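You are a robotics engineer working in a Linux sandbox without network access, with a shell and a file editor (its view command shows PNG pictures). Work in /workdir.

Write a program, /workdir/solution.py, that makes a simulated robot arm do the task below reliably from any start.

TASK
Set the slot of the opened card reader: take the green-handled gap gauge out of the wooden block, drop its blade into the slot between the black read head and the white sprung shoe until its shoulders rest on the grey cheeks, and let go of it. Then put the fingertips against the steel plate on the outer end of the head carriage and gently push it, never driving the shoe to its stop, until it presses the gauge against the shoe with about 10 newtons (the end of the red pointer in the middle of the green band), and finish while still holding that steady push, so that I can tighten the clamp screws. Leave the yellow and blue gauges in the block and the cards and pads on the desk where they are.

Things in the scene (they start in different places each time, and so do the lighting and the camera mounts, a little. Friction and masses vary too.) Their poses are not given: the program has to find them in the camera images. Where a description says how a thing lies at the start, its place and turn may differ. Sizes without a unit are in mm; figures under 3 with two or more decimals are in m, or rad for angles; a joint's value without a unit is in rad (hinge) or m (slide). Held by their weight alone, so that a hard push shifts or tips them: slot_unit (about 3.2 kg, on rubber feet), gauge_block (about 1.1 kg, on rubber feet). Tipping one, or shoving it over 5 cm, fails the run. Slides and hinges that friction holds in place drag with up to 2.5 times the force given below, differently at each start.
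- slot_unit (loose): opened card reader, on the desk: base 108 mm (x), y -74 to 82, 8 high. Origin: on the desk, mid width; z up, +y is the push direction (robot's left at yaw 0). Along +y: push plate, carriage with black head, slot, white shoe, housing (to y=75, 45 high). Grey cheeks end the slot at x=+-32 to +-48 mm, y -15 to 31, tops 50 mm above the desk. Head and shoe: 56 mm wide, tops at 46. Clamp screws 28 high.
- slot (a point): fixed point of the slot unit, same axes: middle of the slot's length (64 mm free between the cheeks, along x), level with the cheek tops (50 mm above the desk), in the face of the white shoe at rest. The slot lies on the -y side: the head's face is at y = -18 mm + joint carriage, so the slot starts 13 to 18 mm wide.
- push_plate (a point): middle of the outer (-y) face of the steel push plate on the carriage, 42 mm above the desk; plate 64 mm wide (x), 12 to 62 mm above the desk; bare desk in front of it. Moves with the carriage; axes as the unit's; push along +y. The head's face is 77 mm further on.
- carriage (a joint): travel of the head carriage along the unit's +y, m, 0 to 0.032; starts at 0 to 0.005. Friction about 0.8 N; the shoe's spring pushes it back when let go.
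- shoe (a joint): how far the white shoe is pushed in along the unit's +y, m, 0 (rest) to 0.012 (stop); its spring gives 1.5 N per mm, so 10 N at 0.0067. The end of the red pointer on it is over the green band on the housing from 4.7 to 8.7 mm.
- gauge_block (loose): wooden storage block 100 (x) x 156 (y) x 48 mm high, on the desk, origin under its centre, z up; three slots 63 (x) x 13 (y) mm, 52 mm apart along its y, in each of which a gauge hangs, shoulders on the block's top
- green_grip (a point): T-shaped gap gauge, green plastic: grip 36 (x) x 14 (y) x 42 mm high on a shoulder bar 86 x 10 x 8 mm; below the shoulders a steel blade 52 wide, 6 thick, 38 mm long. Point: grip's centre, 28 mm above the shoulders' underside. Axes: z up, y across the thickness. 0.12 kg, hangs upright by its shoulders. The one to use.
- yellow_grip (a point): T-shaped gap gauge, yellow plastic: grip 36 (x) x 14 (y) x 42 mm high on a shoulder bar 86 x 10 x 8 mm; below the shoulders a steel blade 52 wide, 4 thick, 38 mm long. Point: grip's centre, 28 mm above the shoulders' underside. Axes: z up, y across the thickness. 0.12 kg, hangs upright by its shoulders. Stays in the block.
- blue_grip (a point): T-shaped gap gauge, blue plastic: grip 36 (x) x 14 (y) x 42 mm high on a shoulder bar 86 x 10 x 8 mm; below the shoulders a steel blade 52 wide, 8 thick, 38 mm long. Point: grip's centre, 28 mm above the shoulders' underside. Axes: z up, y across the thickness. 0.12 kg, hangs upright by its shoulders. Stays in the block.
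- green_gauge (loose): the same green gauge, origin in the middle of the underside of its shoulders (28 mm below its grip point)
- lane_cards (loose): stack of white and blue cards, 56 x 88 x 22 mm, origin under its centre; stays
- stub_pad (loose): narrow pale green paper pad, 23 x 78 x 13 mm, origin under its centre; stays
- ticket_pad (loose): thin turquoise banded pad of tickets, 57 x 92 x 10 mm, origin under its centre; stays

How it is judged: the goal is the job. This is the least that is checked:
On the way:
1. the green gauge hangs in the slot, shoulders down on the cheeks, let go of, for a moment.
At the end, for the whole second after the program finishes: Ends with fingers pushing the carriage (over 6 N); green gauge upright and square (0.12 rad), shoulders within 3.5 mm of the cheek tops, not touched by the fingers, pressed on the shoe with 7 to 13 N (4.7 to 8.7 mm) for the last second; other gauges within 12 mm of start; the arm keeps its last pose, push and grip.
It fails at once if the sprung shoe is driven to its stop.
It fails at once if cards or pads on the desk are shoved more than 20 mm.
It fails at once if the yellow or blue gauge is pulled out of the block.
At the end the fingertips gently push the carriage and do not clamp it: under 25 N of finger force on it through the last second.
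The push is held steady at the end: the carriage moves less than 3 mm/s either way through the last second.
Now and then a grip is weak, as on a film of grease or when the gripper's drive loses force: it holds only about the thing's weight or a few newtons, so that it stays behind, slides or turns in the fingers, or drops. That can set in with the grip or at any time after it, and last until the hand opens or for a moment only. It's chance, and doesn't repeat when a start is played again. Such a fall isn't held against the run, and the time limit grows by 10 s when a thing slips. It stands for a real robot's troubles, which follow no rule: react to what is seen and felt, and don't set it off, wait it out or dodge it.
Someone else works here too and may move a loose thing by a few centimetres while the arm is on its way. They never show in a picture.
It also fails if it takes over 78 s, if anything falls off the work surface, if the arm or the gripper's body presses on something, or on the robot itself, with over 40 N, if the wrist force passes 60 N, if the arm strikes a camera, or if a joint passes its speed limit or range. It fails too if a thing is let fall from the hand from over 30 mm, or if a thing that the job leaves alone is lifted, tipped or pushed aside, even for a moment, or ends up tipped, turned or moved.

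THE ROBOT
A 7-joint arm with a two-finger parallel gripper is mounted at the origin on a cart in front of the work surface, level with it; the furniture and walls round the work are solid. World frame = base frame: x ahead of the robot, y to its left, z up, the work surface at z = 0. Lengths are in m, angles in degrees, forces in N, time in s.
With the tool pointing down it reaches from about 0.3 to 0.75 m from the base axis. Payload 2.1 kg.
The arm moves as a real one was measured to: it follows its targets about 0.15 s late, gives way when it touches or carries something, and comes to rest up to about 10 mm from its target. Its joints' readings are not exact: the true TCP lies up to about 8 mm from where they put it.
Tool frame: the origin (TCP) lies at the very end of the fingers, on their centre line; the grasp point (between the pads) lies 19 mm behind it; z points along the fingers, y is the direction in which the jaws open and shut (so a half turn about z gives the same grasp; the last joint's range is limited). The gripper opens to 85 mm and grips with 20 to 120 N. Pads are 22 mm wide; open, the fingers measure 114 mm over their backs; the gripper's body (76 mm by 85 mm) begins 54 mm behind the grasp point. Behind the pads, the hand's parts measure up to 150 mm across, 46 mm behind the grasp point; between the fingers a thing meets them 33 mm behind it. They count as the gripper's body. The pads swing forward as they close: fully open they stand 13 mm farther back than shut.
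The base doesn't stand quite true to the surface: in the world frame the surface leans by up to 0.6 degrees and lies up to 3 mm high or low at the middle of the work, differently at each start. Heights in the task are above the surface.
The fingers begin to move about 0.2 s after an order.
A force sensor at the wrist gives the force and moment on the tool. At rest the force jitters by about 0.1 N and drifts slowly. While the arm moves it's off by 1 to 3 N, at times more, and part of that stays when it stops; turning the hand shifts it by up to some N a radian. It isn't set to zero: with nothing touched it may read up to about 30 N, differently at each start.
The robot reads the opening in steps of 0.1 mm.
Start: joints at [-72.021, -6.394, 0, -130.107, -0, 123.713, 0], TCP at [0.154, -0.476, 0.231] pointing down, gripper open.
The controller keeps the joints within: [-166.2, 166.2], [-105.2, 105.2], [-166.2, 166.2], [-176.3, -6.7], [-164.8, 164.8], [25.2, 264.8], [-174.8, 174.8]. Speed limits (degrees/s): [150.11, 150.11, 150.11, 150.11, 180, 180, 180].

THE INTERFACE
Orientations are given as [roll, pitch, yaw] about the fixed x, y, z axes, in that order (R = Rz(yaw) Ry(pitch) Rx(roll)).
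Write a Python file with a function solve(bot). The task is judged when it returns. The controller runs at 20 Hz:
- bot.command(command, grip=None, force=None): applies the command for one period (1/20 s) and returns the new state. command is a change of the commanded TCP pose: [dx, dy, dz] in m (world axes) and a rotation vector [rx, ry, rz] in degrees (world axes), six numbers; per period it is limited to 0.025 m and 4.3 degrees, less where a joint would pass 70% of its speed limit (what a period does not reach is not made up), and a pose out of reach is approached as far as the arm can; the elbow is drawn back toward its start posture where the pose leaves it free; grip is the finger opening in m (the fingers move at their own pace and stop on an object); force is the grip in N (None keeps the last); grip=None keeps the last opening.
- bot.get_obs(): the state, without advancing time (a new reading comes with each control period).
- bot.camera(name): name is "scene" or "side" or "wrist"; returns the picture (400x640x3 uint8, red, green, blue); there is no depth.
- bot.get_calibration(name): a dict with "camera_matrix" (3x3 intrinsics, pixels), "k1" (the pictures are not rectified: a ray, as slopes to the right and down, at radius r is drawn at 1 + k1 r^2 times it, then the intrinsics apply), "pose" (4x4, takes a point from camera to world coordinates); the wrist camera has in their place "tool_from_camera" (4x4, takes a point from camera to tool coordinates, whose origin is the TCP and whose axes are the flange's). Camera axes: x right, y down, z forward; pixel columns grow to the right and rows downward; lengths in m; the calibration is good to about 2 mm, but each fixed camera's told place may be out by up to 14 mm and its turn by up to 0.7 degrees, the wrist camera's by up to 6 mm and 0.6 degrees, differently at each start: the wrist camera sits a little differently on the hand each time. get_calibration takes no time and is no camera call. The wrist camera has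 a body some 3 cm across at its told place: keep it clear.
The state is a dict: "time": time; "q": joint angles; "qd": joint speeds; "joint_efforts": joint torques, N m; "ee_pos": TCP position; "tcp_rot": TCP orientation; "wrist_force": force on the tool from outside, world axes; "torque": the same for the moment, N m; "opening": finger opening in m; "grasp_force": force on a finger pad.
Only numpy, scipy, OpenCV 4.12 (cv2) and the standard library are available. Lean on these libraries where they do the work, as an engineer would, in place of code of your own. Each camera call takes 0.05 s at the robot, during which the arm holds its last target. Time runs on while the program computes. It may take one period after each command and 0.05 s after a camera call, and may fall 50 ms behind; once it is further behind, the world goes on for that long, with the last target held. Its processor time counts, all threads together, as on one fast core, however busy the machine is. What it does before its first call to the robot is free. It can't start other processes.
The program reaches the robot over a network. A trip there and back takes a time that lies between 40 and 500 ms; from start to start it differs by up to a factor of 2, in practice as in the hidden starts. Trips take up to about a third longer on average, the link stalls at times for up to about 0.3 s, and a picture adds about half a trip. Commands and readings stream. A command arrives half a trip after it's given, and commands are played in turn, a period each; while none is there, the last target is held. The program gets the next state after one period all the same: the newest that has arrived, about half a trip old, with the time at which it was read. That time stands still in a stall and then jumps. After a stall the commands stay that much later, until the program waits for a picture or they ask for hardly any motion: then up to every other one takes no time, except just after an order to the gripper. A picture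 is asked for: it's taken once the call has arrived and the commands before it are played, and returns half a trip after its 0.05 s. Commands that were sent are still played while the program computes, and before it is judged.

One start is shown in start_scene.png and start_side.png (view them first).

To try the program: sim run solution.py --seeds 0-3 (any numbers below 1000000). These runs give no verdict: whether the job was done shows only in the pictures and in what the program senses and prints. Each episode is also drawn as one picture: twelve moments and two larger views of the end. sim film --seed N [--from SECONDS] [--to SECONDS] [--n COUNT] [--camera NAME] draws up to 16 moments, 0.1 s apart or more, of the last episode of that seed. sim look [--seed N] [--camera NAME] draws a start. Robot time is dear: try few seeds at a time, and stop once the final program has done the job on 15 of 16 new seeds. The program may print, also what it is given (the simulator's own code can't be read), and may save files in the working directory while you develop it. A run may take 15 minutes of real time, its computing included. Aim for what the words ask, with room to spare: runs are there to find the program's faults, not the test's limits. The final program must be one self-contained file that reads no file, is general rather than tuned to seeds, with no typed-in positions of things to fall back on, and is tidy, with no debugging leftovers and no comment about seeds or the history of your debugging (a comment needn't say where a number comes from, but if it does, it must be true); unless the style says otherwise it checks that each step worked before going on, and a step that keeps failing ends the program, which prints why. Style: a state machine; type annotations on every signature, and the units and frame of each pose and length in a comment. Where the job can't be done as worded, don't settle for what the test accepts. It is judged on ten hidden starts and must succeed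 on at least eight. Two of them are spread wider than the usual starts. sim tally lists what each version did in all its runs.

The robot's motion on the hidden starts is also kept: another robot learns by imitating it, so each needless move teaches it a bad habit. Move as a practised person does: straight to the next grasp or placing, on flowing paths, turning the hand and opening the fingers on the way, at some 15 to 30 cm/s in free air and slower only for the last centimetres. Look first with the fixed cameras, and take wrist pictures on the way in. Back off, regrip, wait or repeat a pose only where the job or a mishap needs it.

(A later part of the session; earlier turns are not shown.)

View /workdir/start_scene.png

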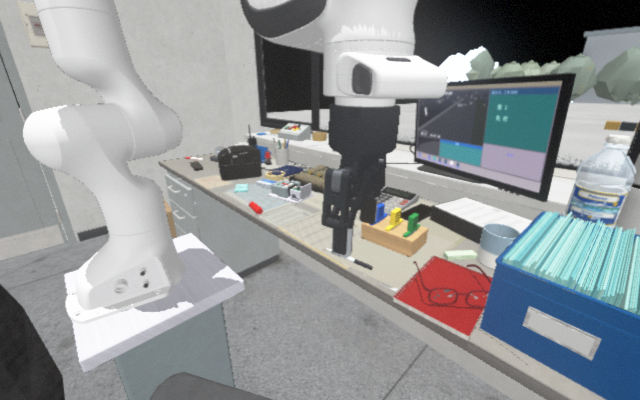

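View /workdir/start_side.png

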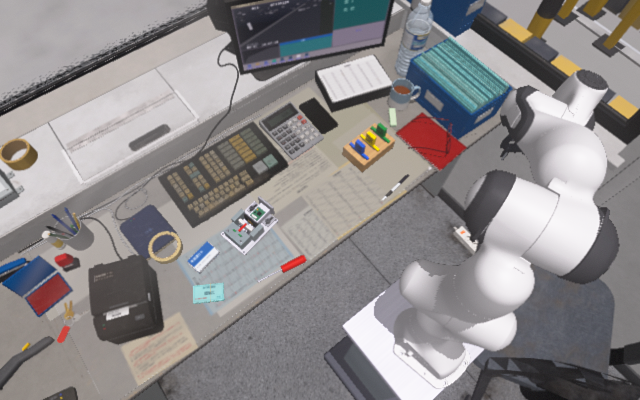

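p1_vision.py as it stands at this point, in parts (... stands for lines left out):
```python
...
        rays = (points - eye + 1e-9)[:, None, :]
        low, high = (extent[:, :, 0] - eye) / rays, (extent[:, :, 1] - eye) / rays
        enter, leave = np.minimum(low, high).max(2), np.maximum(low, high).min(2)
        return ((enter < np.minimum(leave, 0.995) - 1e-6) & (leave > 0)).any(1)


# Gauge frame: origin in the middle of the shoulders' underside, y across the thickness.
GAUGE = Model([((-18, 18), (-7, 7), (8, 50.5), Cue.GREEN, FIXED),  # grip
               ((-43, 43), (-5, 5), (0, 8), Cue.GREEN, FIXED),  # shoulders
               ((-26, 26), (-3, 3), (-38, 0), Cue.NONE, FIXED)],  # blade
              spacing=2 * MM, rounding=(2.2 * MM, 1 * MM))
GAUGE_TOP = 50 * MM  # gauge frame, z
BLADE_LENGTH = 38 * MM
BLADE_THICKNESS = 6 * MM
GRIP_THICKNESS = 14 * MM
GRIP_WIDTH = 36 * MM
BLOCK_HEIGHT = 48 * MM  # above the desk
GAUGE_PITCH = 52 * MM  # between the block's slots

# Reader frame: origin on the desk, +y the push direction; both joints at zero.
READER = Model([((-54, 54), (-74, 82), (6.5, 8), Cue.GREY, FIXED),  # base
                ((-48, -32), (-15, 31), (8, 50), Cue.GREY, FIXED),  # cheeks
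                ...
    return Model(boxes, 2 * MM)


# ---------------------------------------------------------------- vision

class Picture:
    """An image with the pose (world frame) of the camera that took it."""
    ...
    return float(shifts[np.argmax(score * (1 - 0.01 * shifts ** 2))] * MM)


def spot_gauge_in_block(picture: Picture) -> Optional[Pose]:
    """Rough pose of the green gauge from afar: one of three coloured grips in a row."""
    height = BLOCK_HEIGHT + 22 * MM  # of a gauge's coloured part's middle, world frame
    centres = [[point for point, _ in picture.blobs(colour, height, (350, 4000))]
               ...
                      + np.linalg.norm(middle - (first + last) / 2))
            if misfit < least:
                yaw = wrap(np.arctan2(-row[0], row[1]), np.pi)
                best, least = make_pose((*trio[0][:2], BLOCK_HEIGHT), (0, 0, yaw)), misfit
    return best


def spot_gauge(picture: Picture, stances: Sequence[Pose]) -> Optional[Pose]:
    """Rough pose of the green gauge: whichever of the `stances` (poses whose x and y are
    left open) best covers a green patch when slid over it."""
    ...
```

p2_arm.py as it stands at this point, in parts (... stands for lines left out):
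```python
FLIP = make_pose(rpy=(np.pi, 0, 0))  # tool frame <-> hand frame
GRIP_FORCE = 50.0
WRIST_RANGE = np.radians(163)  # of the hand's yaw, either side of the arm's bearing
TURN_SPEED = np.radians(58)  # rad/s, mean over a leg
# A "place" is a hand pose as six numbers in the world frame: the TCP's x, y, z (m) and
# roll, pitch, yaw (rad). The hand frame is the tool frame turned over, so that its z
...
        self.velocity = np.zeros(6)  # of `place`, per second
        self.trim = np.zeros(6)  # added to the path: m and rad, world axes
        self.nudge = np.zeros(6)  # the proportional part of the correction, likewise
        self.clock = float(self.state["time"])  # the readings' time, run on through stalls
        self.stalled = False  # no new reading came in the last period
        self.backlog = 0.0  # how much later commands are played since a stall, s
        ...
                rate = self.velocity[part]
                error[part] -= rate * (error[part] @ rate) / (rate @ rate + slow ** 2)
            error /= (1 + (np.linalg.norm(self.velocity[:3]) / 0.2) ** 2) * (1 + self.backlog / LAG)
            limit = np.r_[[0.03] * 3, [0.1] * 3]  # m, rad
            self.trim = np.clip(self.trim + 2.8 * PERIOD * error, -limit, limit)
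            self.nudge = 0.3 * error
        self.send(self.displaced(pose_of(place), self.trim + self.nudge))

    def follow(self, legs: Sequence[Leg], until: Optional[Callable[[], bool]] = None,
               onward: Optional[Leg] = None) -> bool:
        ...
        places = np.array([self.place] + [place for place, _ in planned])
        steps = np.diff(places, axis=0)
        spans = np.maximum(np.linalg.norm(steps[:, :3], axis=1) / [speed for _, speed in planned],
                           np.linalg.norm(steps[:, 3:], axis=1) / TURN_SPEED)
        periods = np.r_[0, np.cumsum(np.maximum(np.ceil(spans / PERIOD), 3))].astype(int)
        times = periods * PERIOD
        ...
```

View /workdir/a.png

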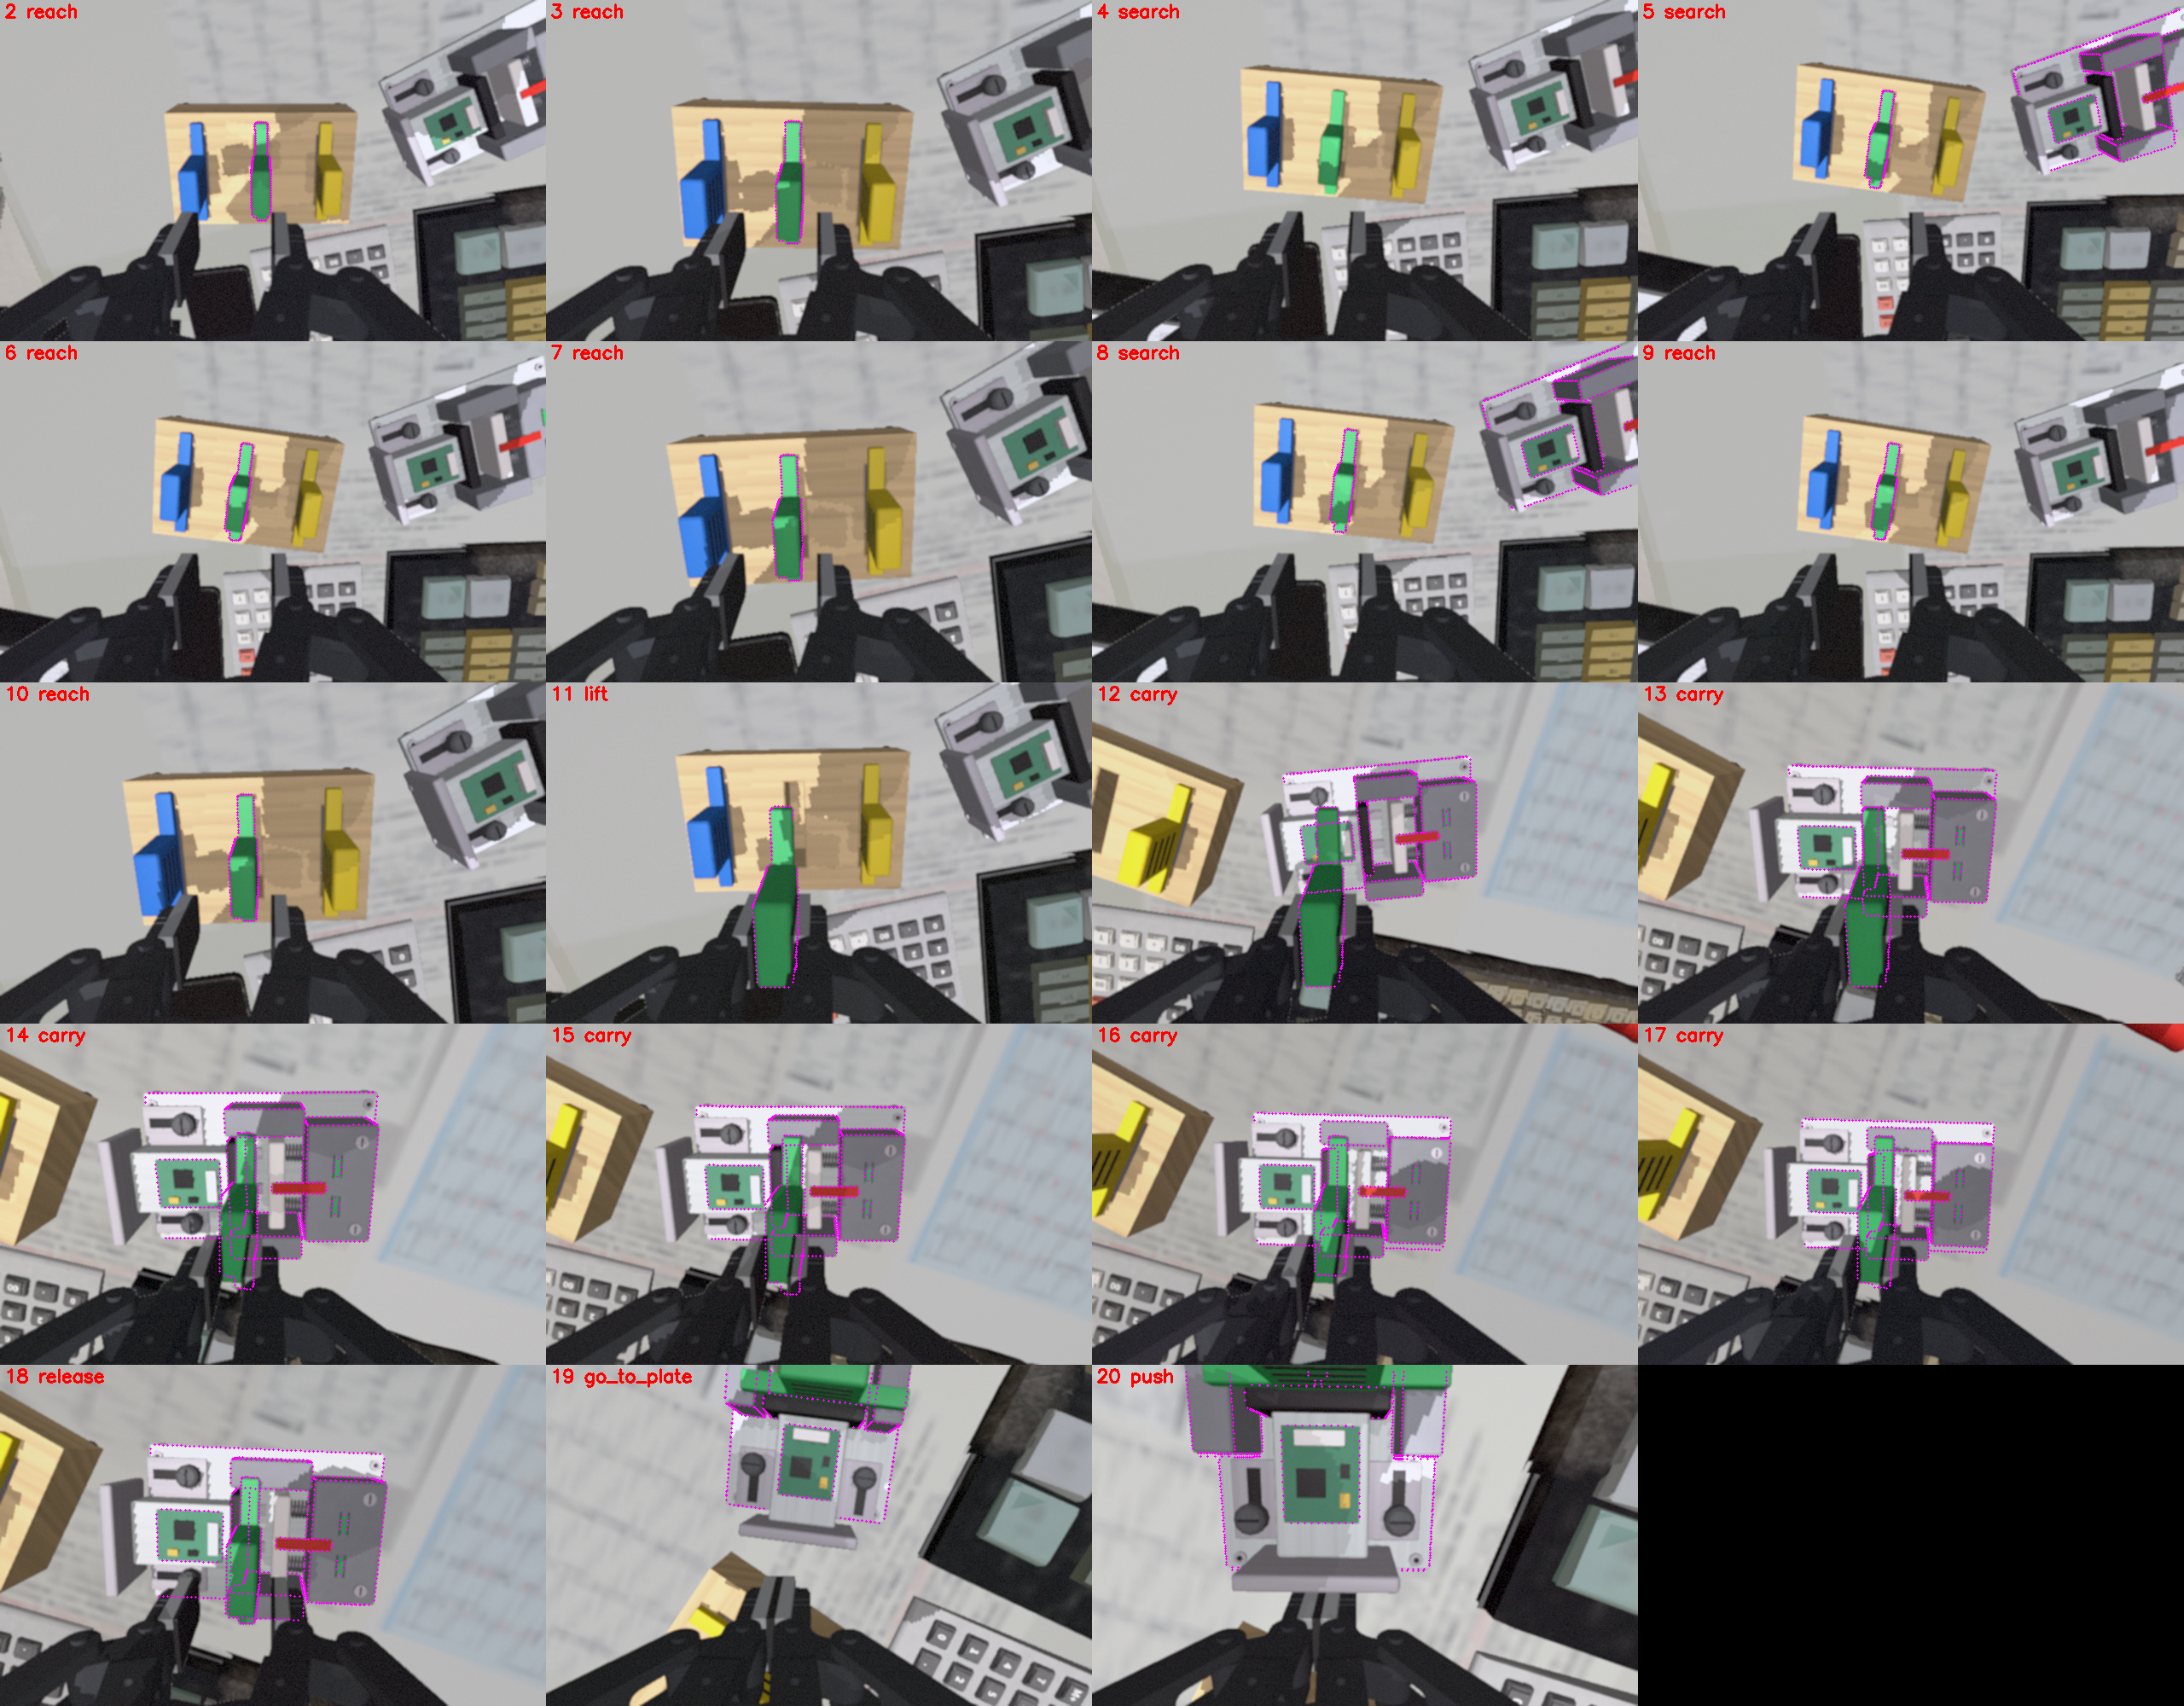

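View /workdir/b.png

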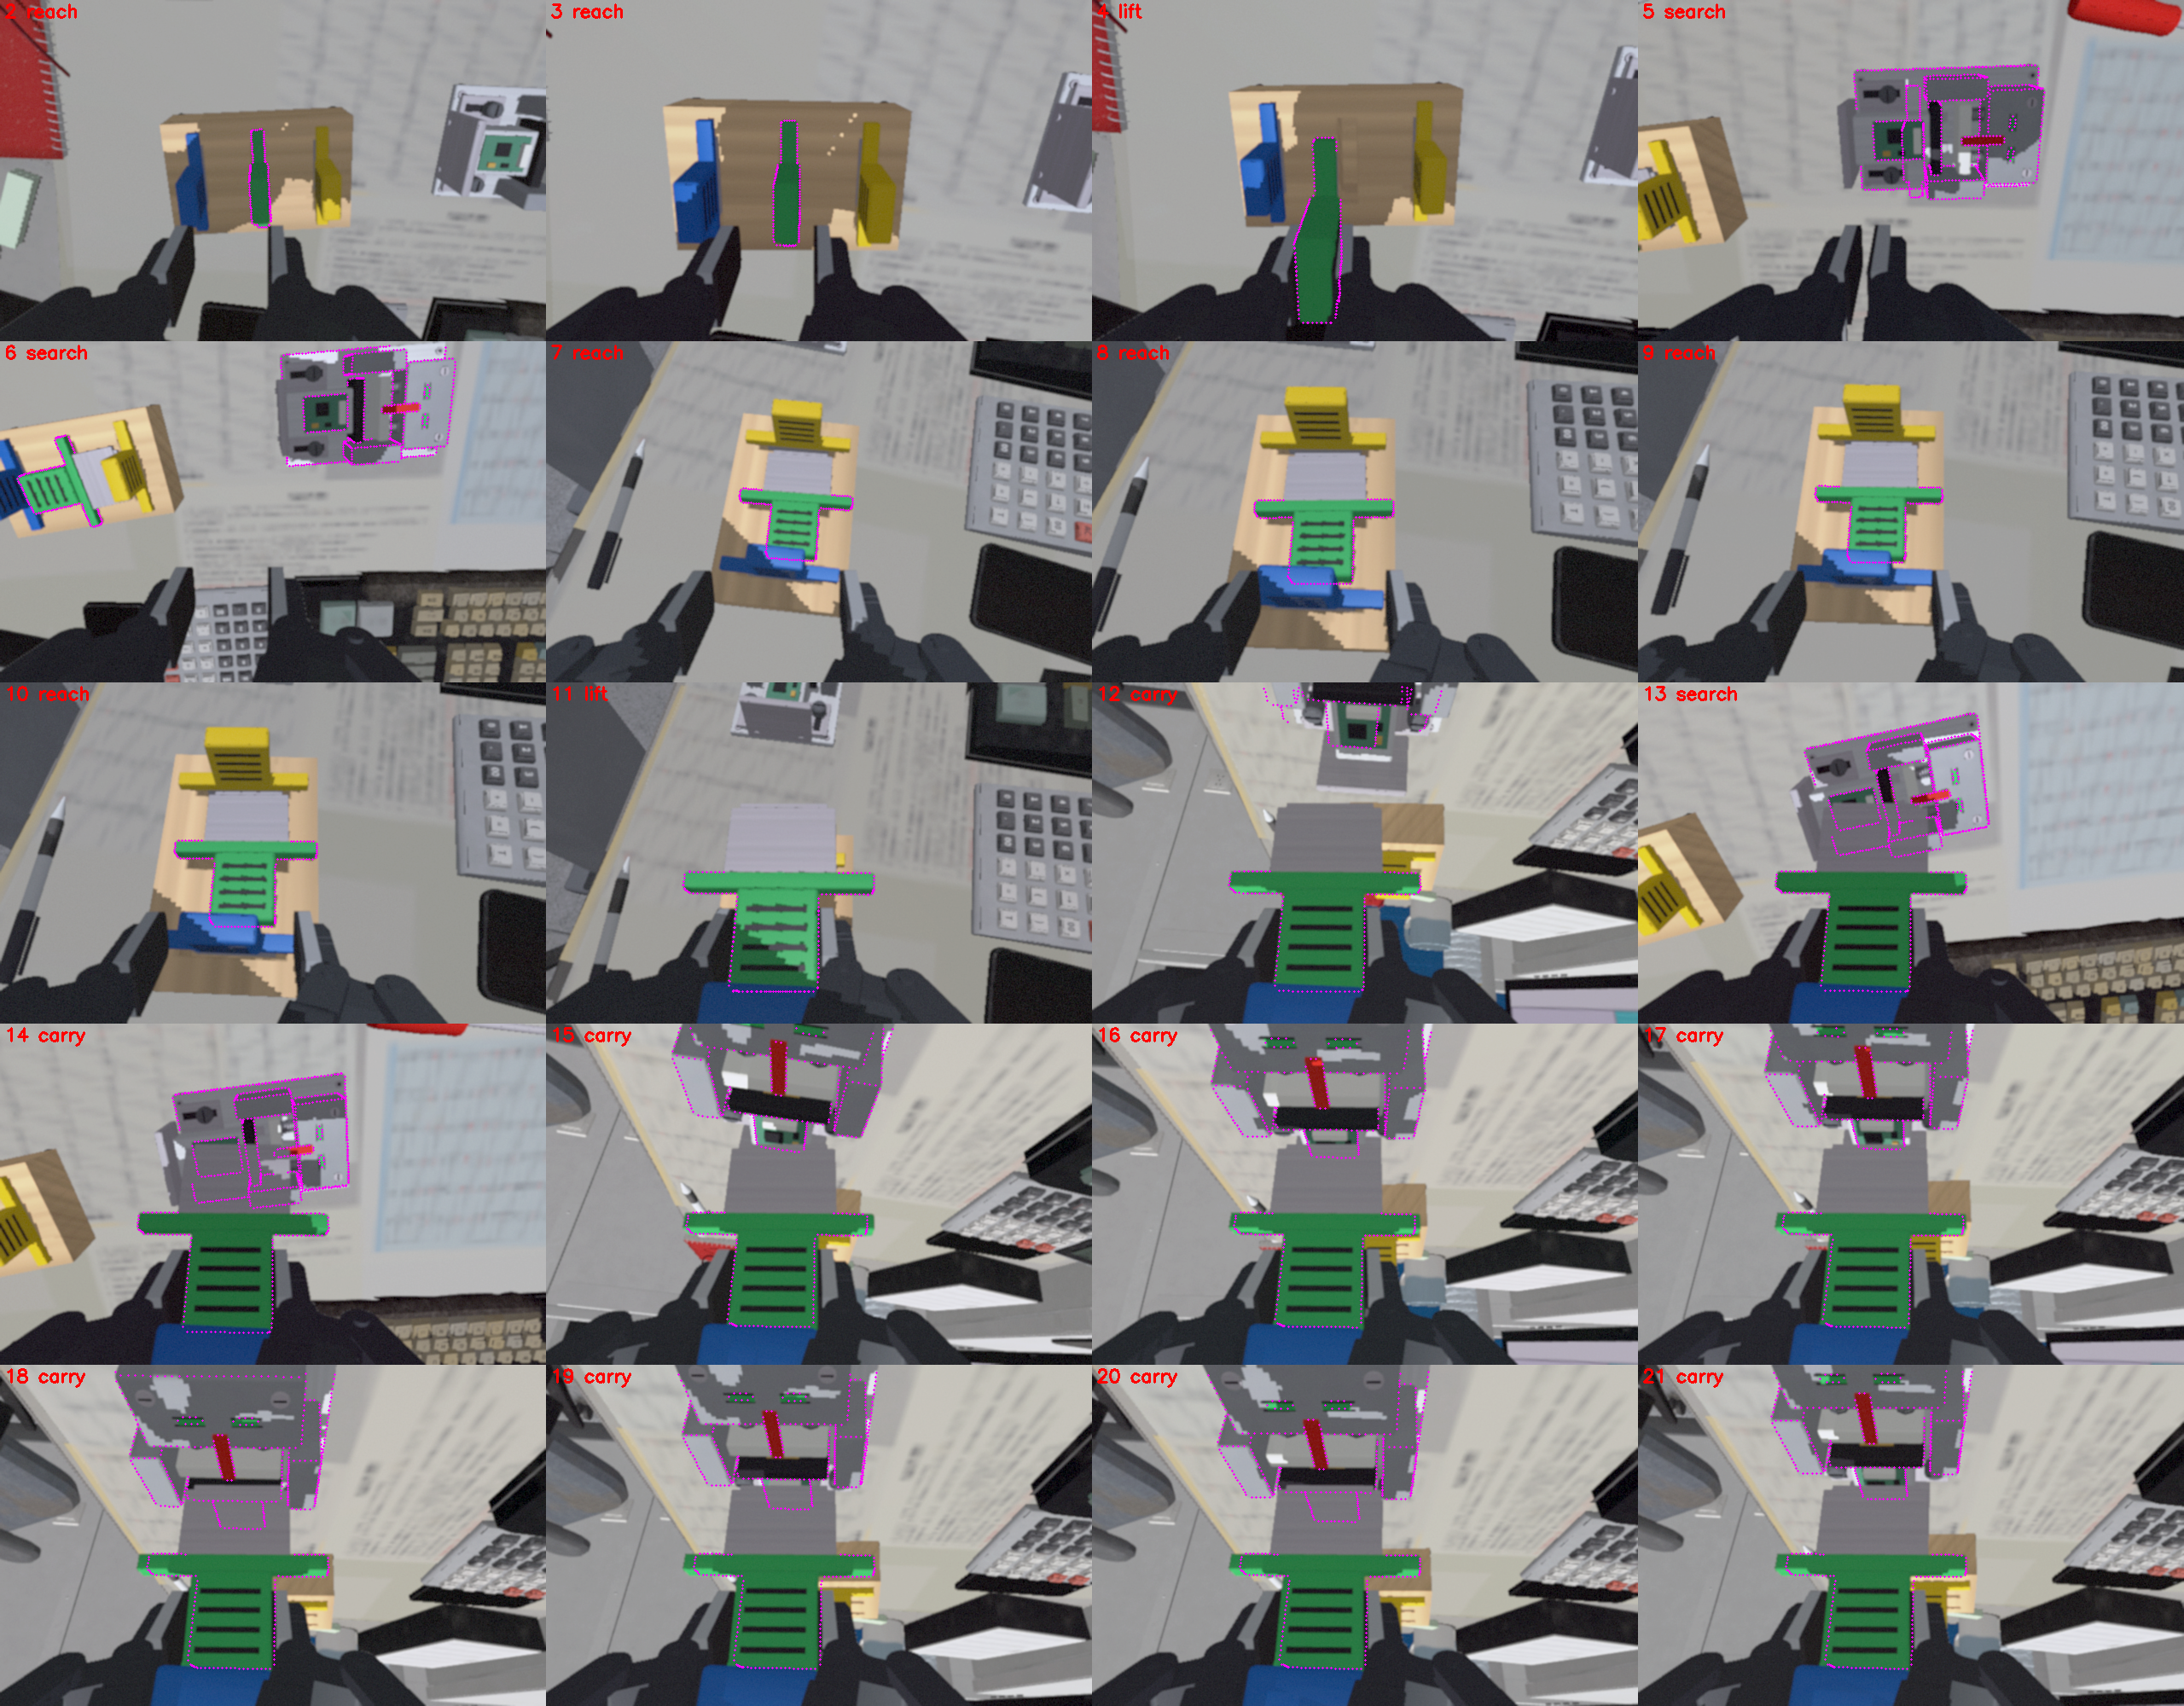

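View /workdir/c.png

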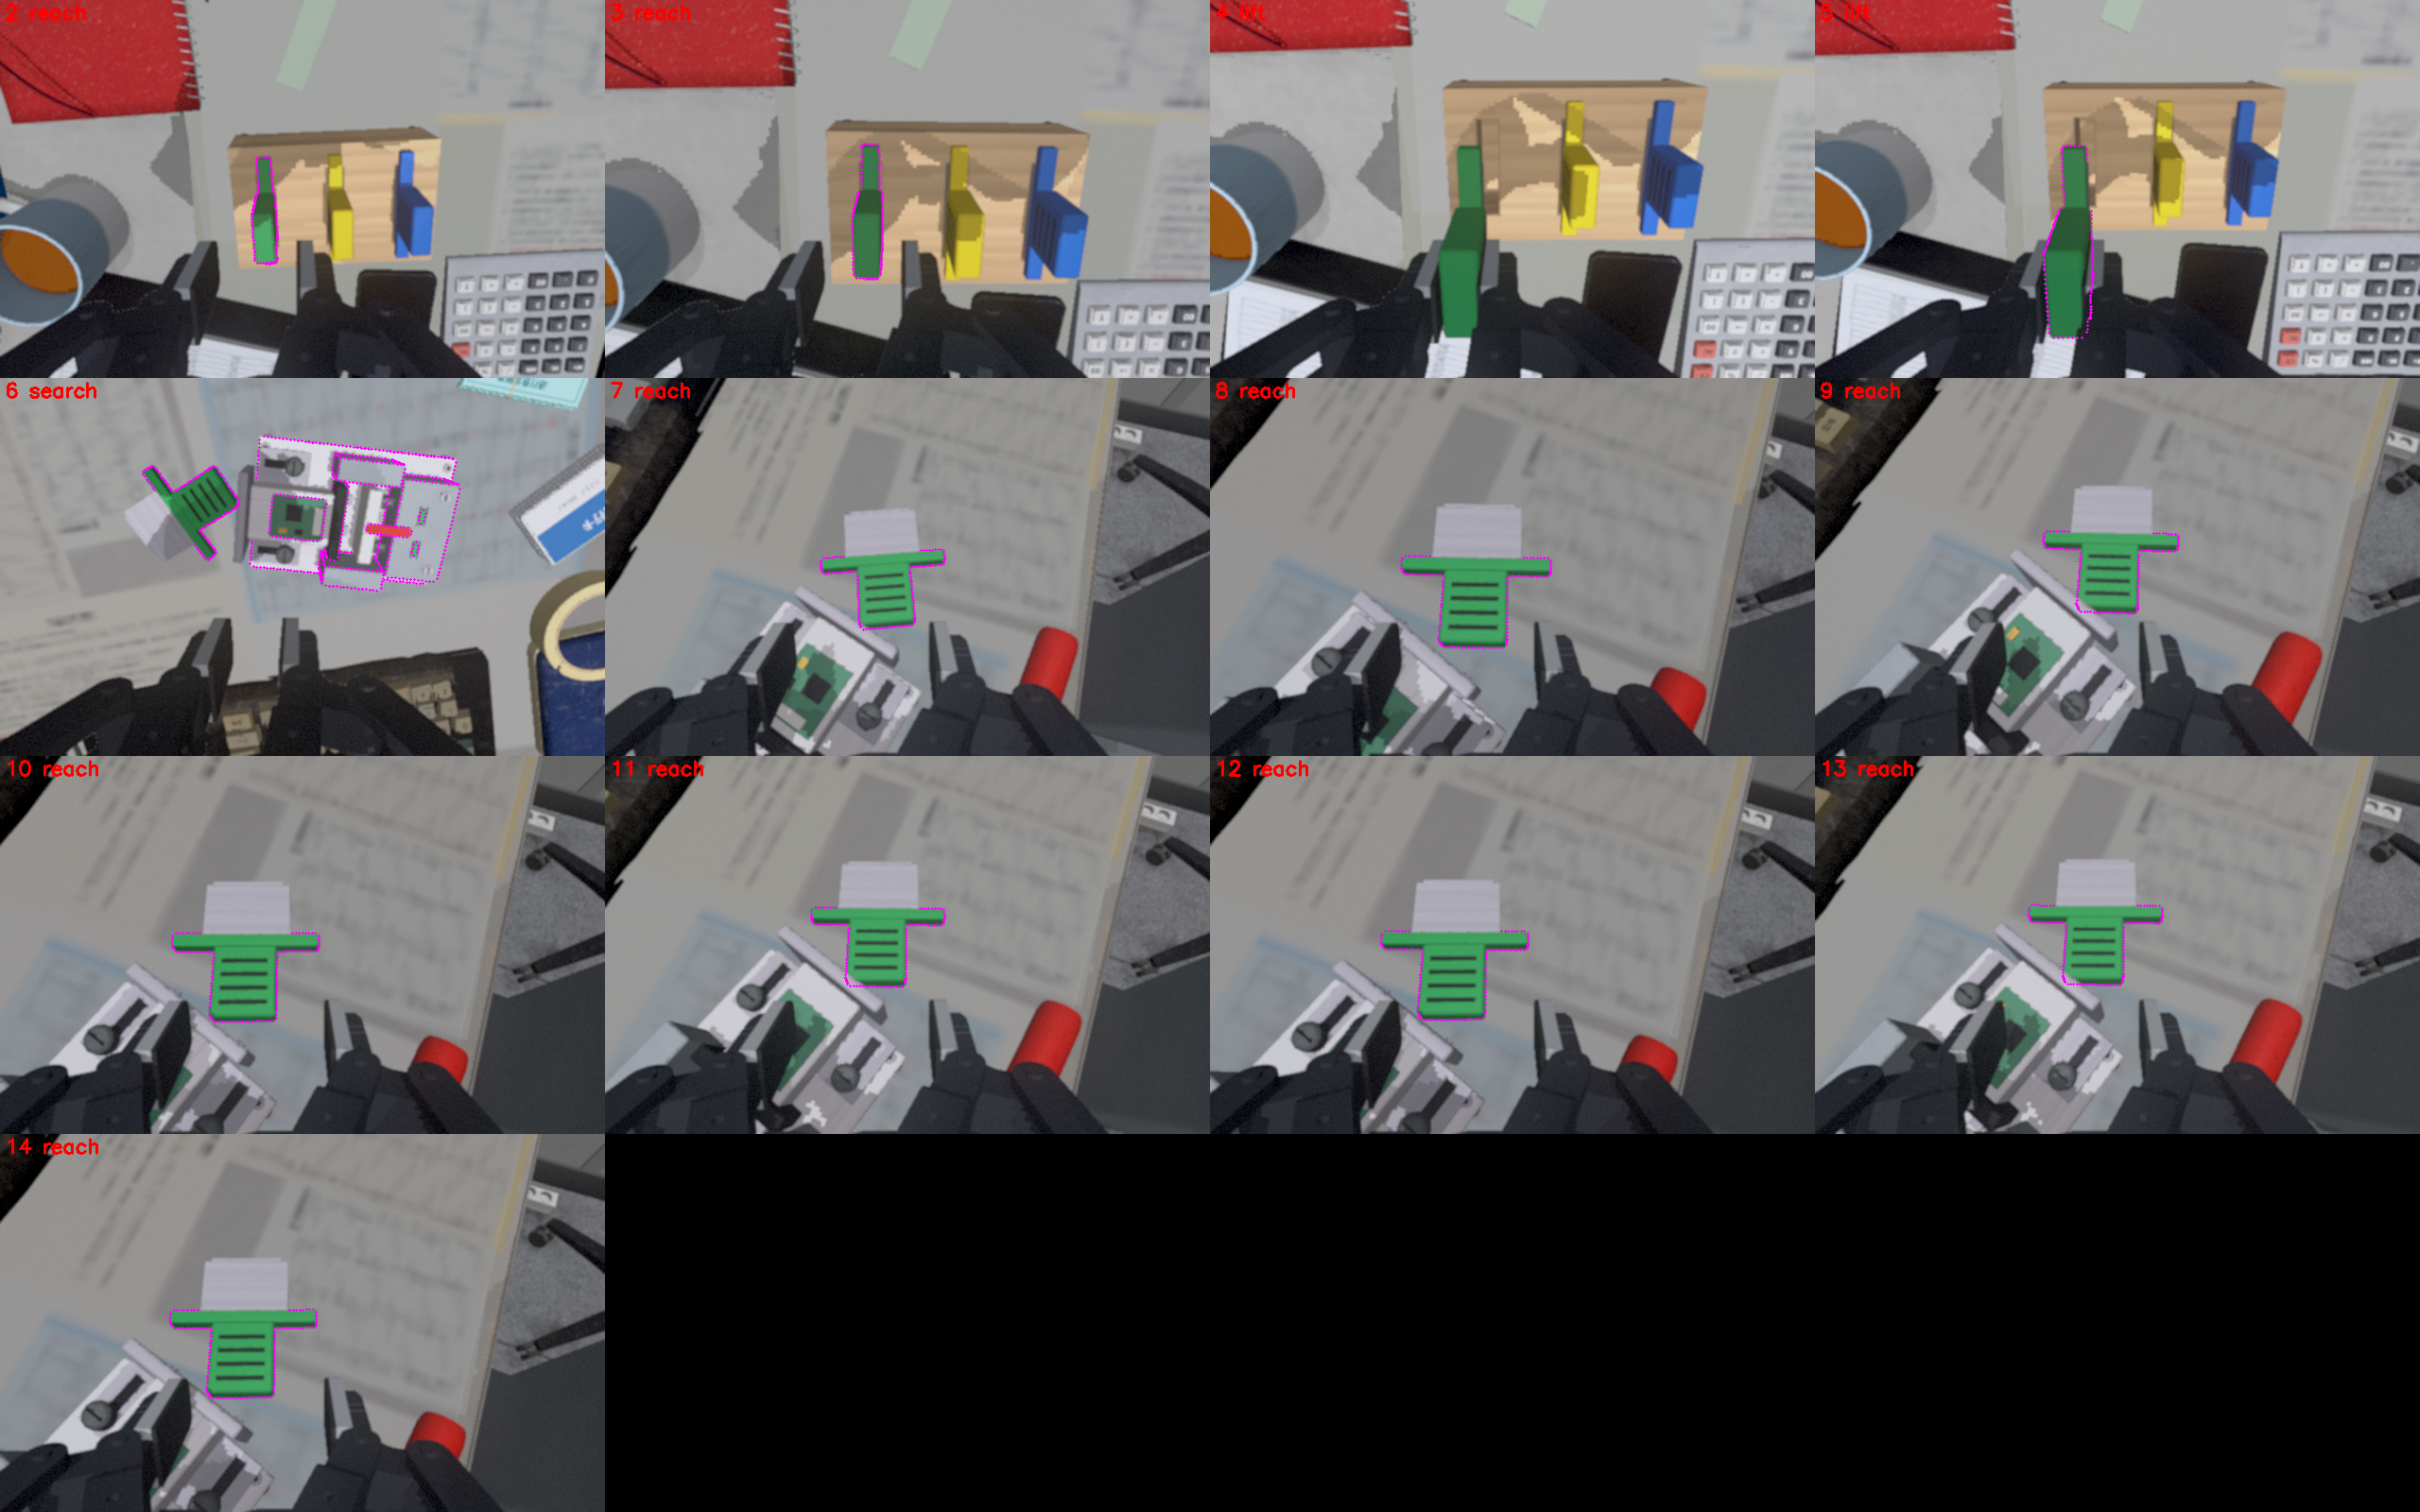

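```bash
cd /workdir; python3 - <<'E'
def rep(s,a,b):
    assert s.count(a)==1,(s.count(a),a);return s.replace(a,b)
s=open('p1_vision.py').read()
s=rep(s,'''        return ((enter < np.minimum(leave, 0.995) - 1e-6) & (leave > 0)).any(1)
''','''        return ((enter < np.minimum(leave, 0.995) - 1e-6) & (leave > 0)).any(1)

    def holds(self, points: Array, margin: float = 0.0) -> bool:
        """Whether any point (m, model frame) lies in a box or within `margin` (m) of it."""
        return any(((points > low - margin) & (points < high + margin)).all(1).any()
                   for low, high in self.extent.transpose(0, 2, 1))

    def cloud(self) -> Array:
        """Points (m, model frame) some 8 mm apart that fill the boxes."""
        grids = [np.meshgrid(*(np.linspace(*span, int(np.ptp(span) / (8 * MM)) + 2) for span in spans))
                 for spans in self.extent]
        return np.vstack([np.reshape(grid, (3, -1)).T for grid in grids])
''')
s=rep(s,'''GAUGE_PITCH = 52 * MM  # between the block's slots
''','''GAUGE_PITCH = 52 * MM  # between the block's slots
BLOCK = Model([((-50, 50), (-78, 78), (0, 48), Cue.NONE, FIXED)])  # origin on the desk
''')
s=rep(s,'''# ---------------------------------------------------------------- vision
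''','''# Tool frame: the room that the hand takes up with its fingers round a fallen gauge's grip.
HAND_ROOM = Model([((-11, 11), (-36, 36), (-40, 0), Cue.NONE, FIXED),  # pads and the gap between
                   ((-14, 14), (-43, 43), (-40, -15), Cue.NONE, FIXED),  # fingers
                   ((-20, 20), (-66, 66), (-75, -36), Cue.NONE, FIXED),  # knuckles
                   ((-38, 38), (-75, 75), (-160, -73), Cue.NONE, FIXED),  # body
                   ((-105, -38), (-45, 10), (-165, -120), Cue.NONE, FIXED)])  # camera


# ---------------------------------------------------------------- vision
''')
s=rep(s,'''Optional[Pose]:
    """Rough pose of the green gauge from afar: one of three coloured grips in a row."""''','''Optional[tuple[Pose, int]]:
    """The green gauge from afar, as one of three coloured grips in a row: its rough pose
    (world frame), and its slot (-1, 0 or 1 along its y axis)."""''')
s=rep(s,'''                best, least = make_pose((*trio[0][:2], BLOCK_HEIGHT), (0, 0, yaw)), misfit
''','''                pose = make_pose((*trio[0][:2], BLOCK_HEIGHT), (0, 0, yaw))
                best, least = (pose, round((trio[0] - middle) @ pose[:3, 1] / GAUGE_PITCH)), misfit
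''')
open('p1_vision.py','w').write(s)

s=open('p2_arm.py').read()
s=rep(s,'''            limit = np.r_[[0.03] * 3, [0.1] * 3]  # m, rad
            self.trim = np.clip(self.trim + 2.8 * PERIOD * error, -limit, limit)
''','''            self.trim += 2.8 * PERIOD * error
''')
s=rep(s,'''        self.send(self.displaced(pose_of(place), self.trim + self.nudge))
''','''        # Friction in the pitch joints swings the hand outward as it rises, inward as it sinks.
        self.rising = float(np.clip(self.rising + self.velocity[2] * PERIOD / (4 * MM), -1, 1))
        outward = np.r_[place[:2], 0] / np.linalg.norm(place[:2])
        swing = np.r_[4.5 * MM * outward, np.radians(0.9) * np.cross(outward, UP)]
        self.send(self.displaced(pose_of(place), self.trim + self.nudge - self.rising * swing))
''')
s=rep(s,'''        self.clock = float(''','''        self.rising = 0.0  # -1 to 1: whether the path last went down or up
        self.clock = float(''')
s=rep(s,"np.linalg.norm(steps[:, 3:], axis=1) / TURN_SPEED)","np.linalg.norm(steps[:, 3:] / TURN_SPEEDS, axis=1))")
s=rep(s,"TURN_SPEED = np.radians(58)  # rad/s, mean over a leg","TURN_SPEEDS = np.radians([32, 32, 58])  # of roll, pitch and yaw, rad/s, mean over a leg")
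open('p2_arm.py','w').write(s)

s=open('p3_job.py').read()
s=rep(s,"    CARRY = auto()\n","    LAY_ASIDE = auto()\n    CARRY = auto()\n")
s=rep(s,'''        self.block = np.zeros(3)  # a point on the block, m, world frame
''','''        self.slot_index = 0  # the gauge's slot in the block: -1, 0 or 1 along y
        self.block = np.eye(4)  # world frame
        self.hemmed_in = False  # the gauge lies where it can't be taken so as to stand it up
''')
s=rep(s,'''    def lost_from_hand(''','''    def grip_is_weak(self) -> bool:
        return self.arm.state["grasp_force"] < GRIP_FORCE / 3

    def lost_from_hand(''')
s=rep(s,'''                fit = max(fit, fit_from(guess, 8, (14, 8, 4, 3)), key=lambda f: f.support[Cue.GREEN])
''','''                guess[:3, 3] -= hand[:3, 1] * ((guess - expected)[:3, 3] @ hand[:3, 1])  # between the pads
                slipped = fit_from(guess, 8, (14, 8, 4, 3))
                if slipped.support[Cue.GREEN] > fit.support[Cue.GREEN] + 0.08:
                    fit = slipped
''')
s=rep(s,'''        self.plan_grasp(fit.pose)
        picture''','''        self.note_gauge(fit.pose)
        picture''')
a=s.index('    def plan_grasp');b=s.index('    def grasp_place')
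s=s[:a]+'''    def note_gauge(self, gauge: Pose) -> None:
        """Keep the loose gauge's pose (world frame), turned to the side that a grasp suits."""
        if lean_of(gauge) < np.radians(5):
            gauge = levelled(gauge, PINCH_HEIGHT)
        suits = gauge[0, 0] > 0 if lean_of(gauge) < FALLEN_LEAN else gauge[2, 1] > 0
        self.gauge = gauge if suits else gauge @ HALF_TURN

    def clutter(self) -> Array:
        """Points (m, world frame) filling the reader, the block and the gauges left in it."""
        others = [(GAUGE, self.block @ make_pose((0, index * GAUGE_PITCH, BLOCK_HEIGHT)))
                  for index in (-1, 0, 1) if index != self.slot_index]
        return np.vstack([apply(pose, model.cloud())
                          for model, pose in [(READER, self.reader), (BLOCK, self.block), *others]])

    def plan_grasp(self) -> None:
        """A standing gauge is taken across its thickness. A fallen one is taken across its
        width: with a leaning hand that can stand it up, or failing that, just to move it."""
        self.hemmed_in = False
        if lean_of(self.gauge) < FALLEN_LEAN:
            self.pinch, self.width = make_pose((0, 0, PINCH_HEIGHT)), GRIP_THICKNESS
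            return
        self.width, clutter = GRIP_WIDTH, self.clutter()
        for lean in (SCOOP_LEAN, 0.0, -SCOOP_LEAN / 2):
            self.pinch, self.hemmed_in = side_pinch(self.gauge, lean), lean != SCOOP_LEAN
            if has_room(self.gauge @ self.pinch, clutter):
                return
        raise GiveUp("the gauge has fallen where the fingers can't get at it")

    def bare_spot(self) -> Pose:
        """A pose (world frame) on the desk between block and reader where the gauge can lie
        with room for the leaning hand."""
        middle, clutter = (self.block[:3, 3] + self.reader[:3, 3]) / 2, self.clutter()
        offsets = sorted(itertools.product((0, -0.05, 0.05, -0.1, 0.1), (0, -0.04, 0.04)), key=np.linalg.norm)
        for (dx, dy), yaw in itertools.product(offsets, np.radians([-30, -150, -60, -120, 0, 180, 40, 140])):
            spot = make_pose((middle[0] + dx, middle[1] + dy, self.reader[2, 3] + 7 * MM), (np.radians(85), 0, yaw))
            if (not GAUGE.holds(apply(inverse(spot), clutter), margin=0.012)
                    and has_room(spot @ side_pinch(spot, SCOOP_LEAN), clutter)
                    and has_room(spot @ inverse(self.in_hand), clutter)):
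                return spot
        raise GiveUp("there is no bare desk to lay the fallen gauge on")

'''+s[b:]
s=rep(s,'''class Job:
''','''def side_pinch(gauge: Pose, lean: float) -> Pose:
    """The hand in the frame of a fallen gauge (whose pose is in the world frame), jaws across
    its width, leaning from the vertical toward the grip's end by `lean` (rad)."""
    return make_pose((0, -1 * MM, PINCH_HEIGHT), (0, lean - lean_of(gauge), -np.pi / 2))


def has_room(hand: Pose, clutter: Array) -> bool:
    """Whether the hand can come in to a pose past the clutter (both world frame)."""
    points = apply(inverse(hand @ FLIP), clutter[clutter[:, 2] > hand[2, 3] + 5 * MM])
    return not any(HAND_ROOM.holds(points + (0, 0, back), margin=2 * MM) for back in (0, 0.03, 0.06))


class Job:
''')
s=rep(s,"SCOOP_LEAN =","FALLEN_LEAN = np.radians(40)  # of the gauge from the vertical: beyond it, it lies\nSCOOP_LEAN =")
s=rep(s,'''self.block - hand[:3, 3]''','''self.block[:3, 3] - hand[:3, 3]''')
s=rep(s,'''        gauge = spot_gauge_in_block(picture)
''','''        in_block = spot_gauge_in_block(picture)
''')
s=rep(s,'''        if gauge is None:
            self.missing.add("gauge")
        else:
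            self.plan_grasp(gauge)
            self.block = gauge[:3, 3]
''','''        if in_block is None:
            self.missing.add("gauge")
        else:
            self.gauge, self.slot_index = in_block
''')
s=rep(s,'''        arm.grip = self.width + JAW_PLAY
        grasp = self.grasp_place()
''','''        self.plan_grasp()
        arm.grip = self.width + JAW_PLAY
        grasp = self.grasp_place()
''')
s=rep(s,'''        arm.wait(1.2, lambda: arm.opening < self.width + 3 * MM and arm.state["grasp_force"] > GRIP_FORCE / 3)''','''        arm.wait(1.0, lambda: arm.opening < self.width + 3 * MM and not self.grip_is_weak())''')
s=rep(s,'''        if arm.state["grasp_force"] < GRIP_FORCE / 3:
            self.open''','''        if self.grip_is_weak():
            self.open''')
s=rep(s,'''        self.held = True
''','''        self.held = True
        if not self.block[:3, 3].any():  # the first grasp is in the block
            self.block = self.gauge @ make_pose((0, -self.slot_index * GAUGE_PITCH, -BLOCK_HEIGHT))
''')
a=s.index('        """Draw the gauge straight out');b=s.index('    def carry(self)')
s=s[:a]+'''        """Draw the gauge straight out; if the grip gives, set it back and grip again."""
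        arm = self.arm
        start, slot = arm.place, self.slot_place()
        out = backed(start, 0.045) if self.width == GRIP_THICKNESS else raised(start, 0.045)
        top = short_of(raised(out, max(0.02, self.carry_height() - out[2])), slot, 0.012)
        if not arm.follow([(out, 0.1), (top, BRISK)], self.grip_is_weak, onward=(short_of(top, slot, 0.05), SLOW)):
            self.see_held_gauge(*arm.wrist_picture())
            return State.LAY_ASIDE if self.hemmed_in else State.CARRY
        self.set_down(([(out, 0.1)] if arm.place[2] > out[2] else []) + [(start, 0.05)])
        if self.dropped():
            return self.lost_from_hand()
        self.open_fingers()
        if abs(arm.hand[2, 3] - start[2]) < 10 * MM:
            return self.retry("the grip is weak", State.GRASP)
        return self.lost("gauge", "the grip is weak")

    def set_down(self, legs: Sequence[Leg]) -> None:
        """Lower the held gauge along the legs, stopping early if it lands or is lost."""
        arm, rest = self.arm, self.arm.force(6)
        if arm.follow(legs, lambda: self.dropped() or arm.force()[2] - rest[2] > 6):
            arm.stop_here()

    def lay_aside(self) -> State:
        """Lay a gauge that fell among other things on bare desk, to take it up again there."""
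        arm = self.arm
        place = place_of(self.bare_spot() @ inverse(self.in_hand))
        arm.follow([(raised(place, arm.place[2] - place[2]), BRISK), (raised(place, 0.03), BRISK)],
                   self.dropped, onward=(place, CREEP))
        self.set_down([(raised(place, -5 * MM), 0.03)])
        self.open_fingers()
        return self.lost("gauge", "the gauge had to be moved clear")

'''+s[b:]
s=rep(s,'''            if not self.see_reader(picture):
                return self.lost("reader", "the reader isn't where it was")
''','''            if not self.see_reader(picture) and attempt > 0:
                return self.lost("reader", "the reader isn't where it was")
''')
s=rep(s,'''        if arm.place[2] - slot[2] > 9 * MM:
            arm.follow([(raised(slot, 0.06), SLOW)], self.dropped)
            return self.retry(reason, State.CARRY)
        return State.RELEASE
''','''        if arm.place[2] - slot[2] > 9 * MM:  # stopped short: on the rim, or slid in the fingers
            self.see_held_gauge(*arm.wrist_picture())
            if arm.place[2] - self.slot_place()[2] > 12 * MM:
                arm.follow([(raised(self.slot_place(), 0.06), SLOW)], self.dropped)
                return self.retry(reason, State.CARRY)
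        return State.RELEASE
''')
s=rep(s,'''        here = raised(arm.place, SEARCH_HEIGHT - arm.place[2]) * (1, 1, 1, 0, 0, 0)
''','''        here = np.r_[arm.hand[:2, 3], SEARCH_HEIGHT, 0, 0, np.clip(arm.place[5], -0.5, 0.5)]
''')
s=rep(s,'"""Update the loose gauge\'s pose from a guess (world frame), and plan the grasp."""','"""Update the loose gauge\'s pose from a guess (world frame)."""')
s=rep(s,"MAX_TRIES = 4","MAX_TRIES = 5").replace("(0, 3.5, -3.5, 0)[","(0, 0, 3.5, -3.5, 0)[")
open('p3_job.py','w').write(s)
E
sh mk.sh; (cat dev.py hook.py; echo "_PLAN={'39':('carry',14),'90':('carry',3),'175':('carry',28),'318':('carry',23)}") > devh.py; sim run devh.py --seeds 0,1,3,4
```

```text
seed 0: ran (8.72 s, 0.06 s of it while the program computed)
  peaks (forces smoothed over 0.04 s; joint_speed as a share of its limit): {'wrist_N': 3.22, 'joint_speed': 0.33}
  printed:
    seen in hand [ -1.43  -0.23 -18.15  -0.15   0.14  -7.78]
    6.8 s: the gauge slipped out of the fingers
    Stopped: the gauge has fallen where the fingers can't get at it.
    39_3904 look@0.0 reach@0.3 grasp@3.1 lift@4.4 carry@5.4 search@6.8 reach@7.3
seed 1: stopped at 38.43 s: the arm or the gripper's body pressed on something with over 40 N (arm wrist1 on desk_top_c0) (38.43 s, 0.33 s of it while the program computed)
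  peaks (forces smoothed over 0.04 s; joint_speed as a share of its limit): {'wrist_N': 39.55, 'joint_speed': 0.79}
  printed:
    seen in hand [ -1.97  -0.08 -18.4   -0.15   0.11 -14.66]
    7.1 s: the gauge slipped out of the fingers
    seen in hand [-16.47   0.   -14.88  46.02   0.    89.54]
    22.3 s: the reader isn't where it was
    28.8 s: the reader isn't where it was
    33.2 s: the reader isn't where it was
    38.3 s: the reader isn't where it was
    318_4021 look@0.0 reach@0.2 grasp@3.0 lift@4.3 carry@5.3 search@7.1 reach@9.1 grasp@12.9 lift@14.8 carry@16.3 search@22.3 carry@25.6 search@28.8 carry@30.9 search@33.2 carry@35.4 search@38.3
seed 3: ran (8.06 s, 0.05 s of it while the program computed)
  peaks (forces smoothed over 0.04 s; joint_speed as a share of its limit): {'wrist_N': 3.76, 'joint_speed': 0.24}; upsets: ['slot_unit was moved 25 mm at 2.8 s']
  printed:
    seen in hand [ -0.16   0.03 -21.25   0.26   0.1    4.87]
    6.2 s: the gauge slipped out of the fingers
    Stopped: the gauge has fallen where the fingers can't get at it.
    90_3989 look@0.0 reach@0.3 grasp@3.0 lift@4.3 carry@5.3 search@6.2 reach@6.7
seed 4: ran (9.97 s, 0.06 s of it while the program computed)
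  peaks (forces smoothed over 0.04 s; joint_speed as a share of its limit): {'wrist_N': 6.77, 'joint_speed': 0.3}
  printed:
    seen in hand [ -0.69   0.2  -22.65   0.21   0.13   1.01]
    8.1 s: the gauge slipped out of the fingers
    Stopped: the gauge has fallen where the fingers can't get at it.
    175_4021 look@0.0 reach@0.3 grasp@3.1 lift@4.7 carry@6.0 search@8.1 reach@8.6
seed 0 drawn, picture: /workdir/pics/film_36_0.png
seed 1 drawn, picture: /workdir/pics/film_36_1.png
seed 3 drawn, picture: /workdir/pics/film_36_3.png
seed 4 drawn, picture: /workdir/pics/film_36_4.png
4 run
```

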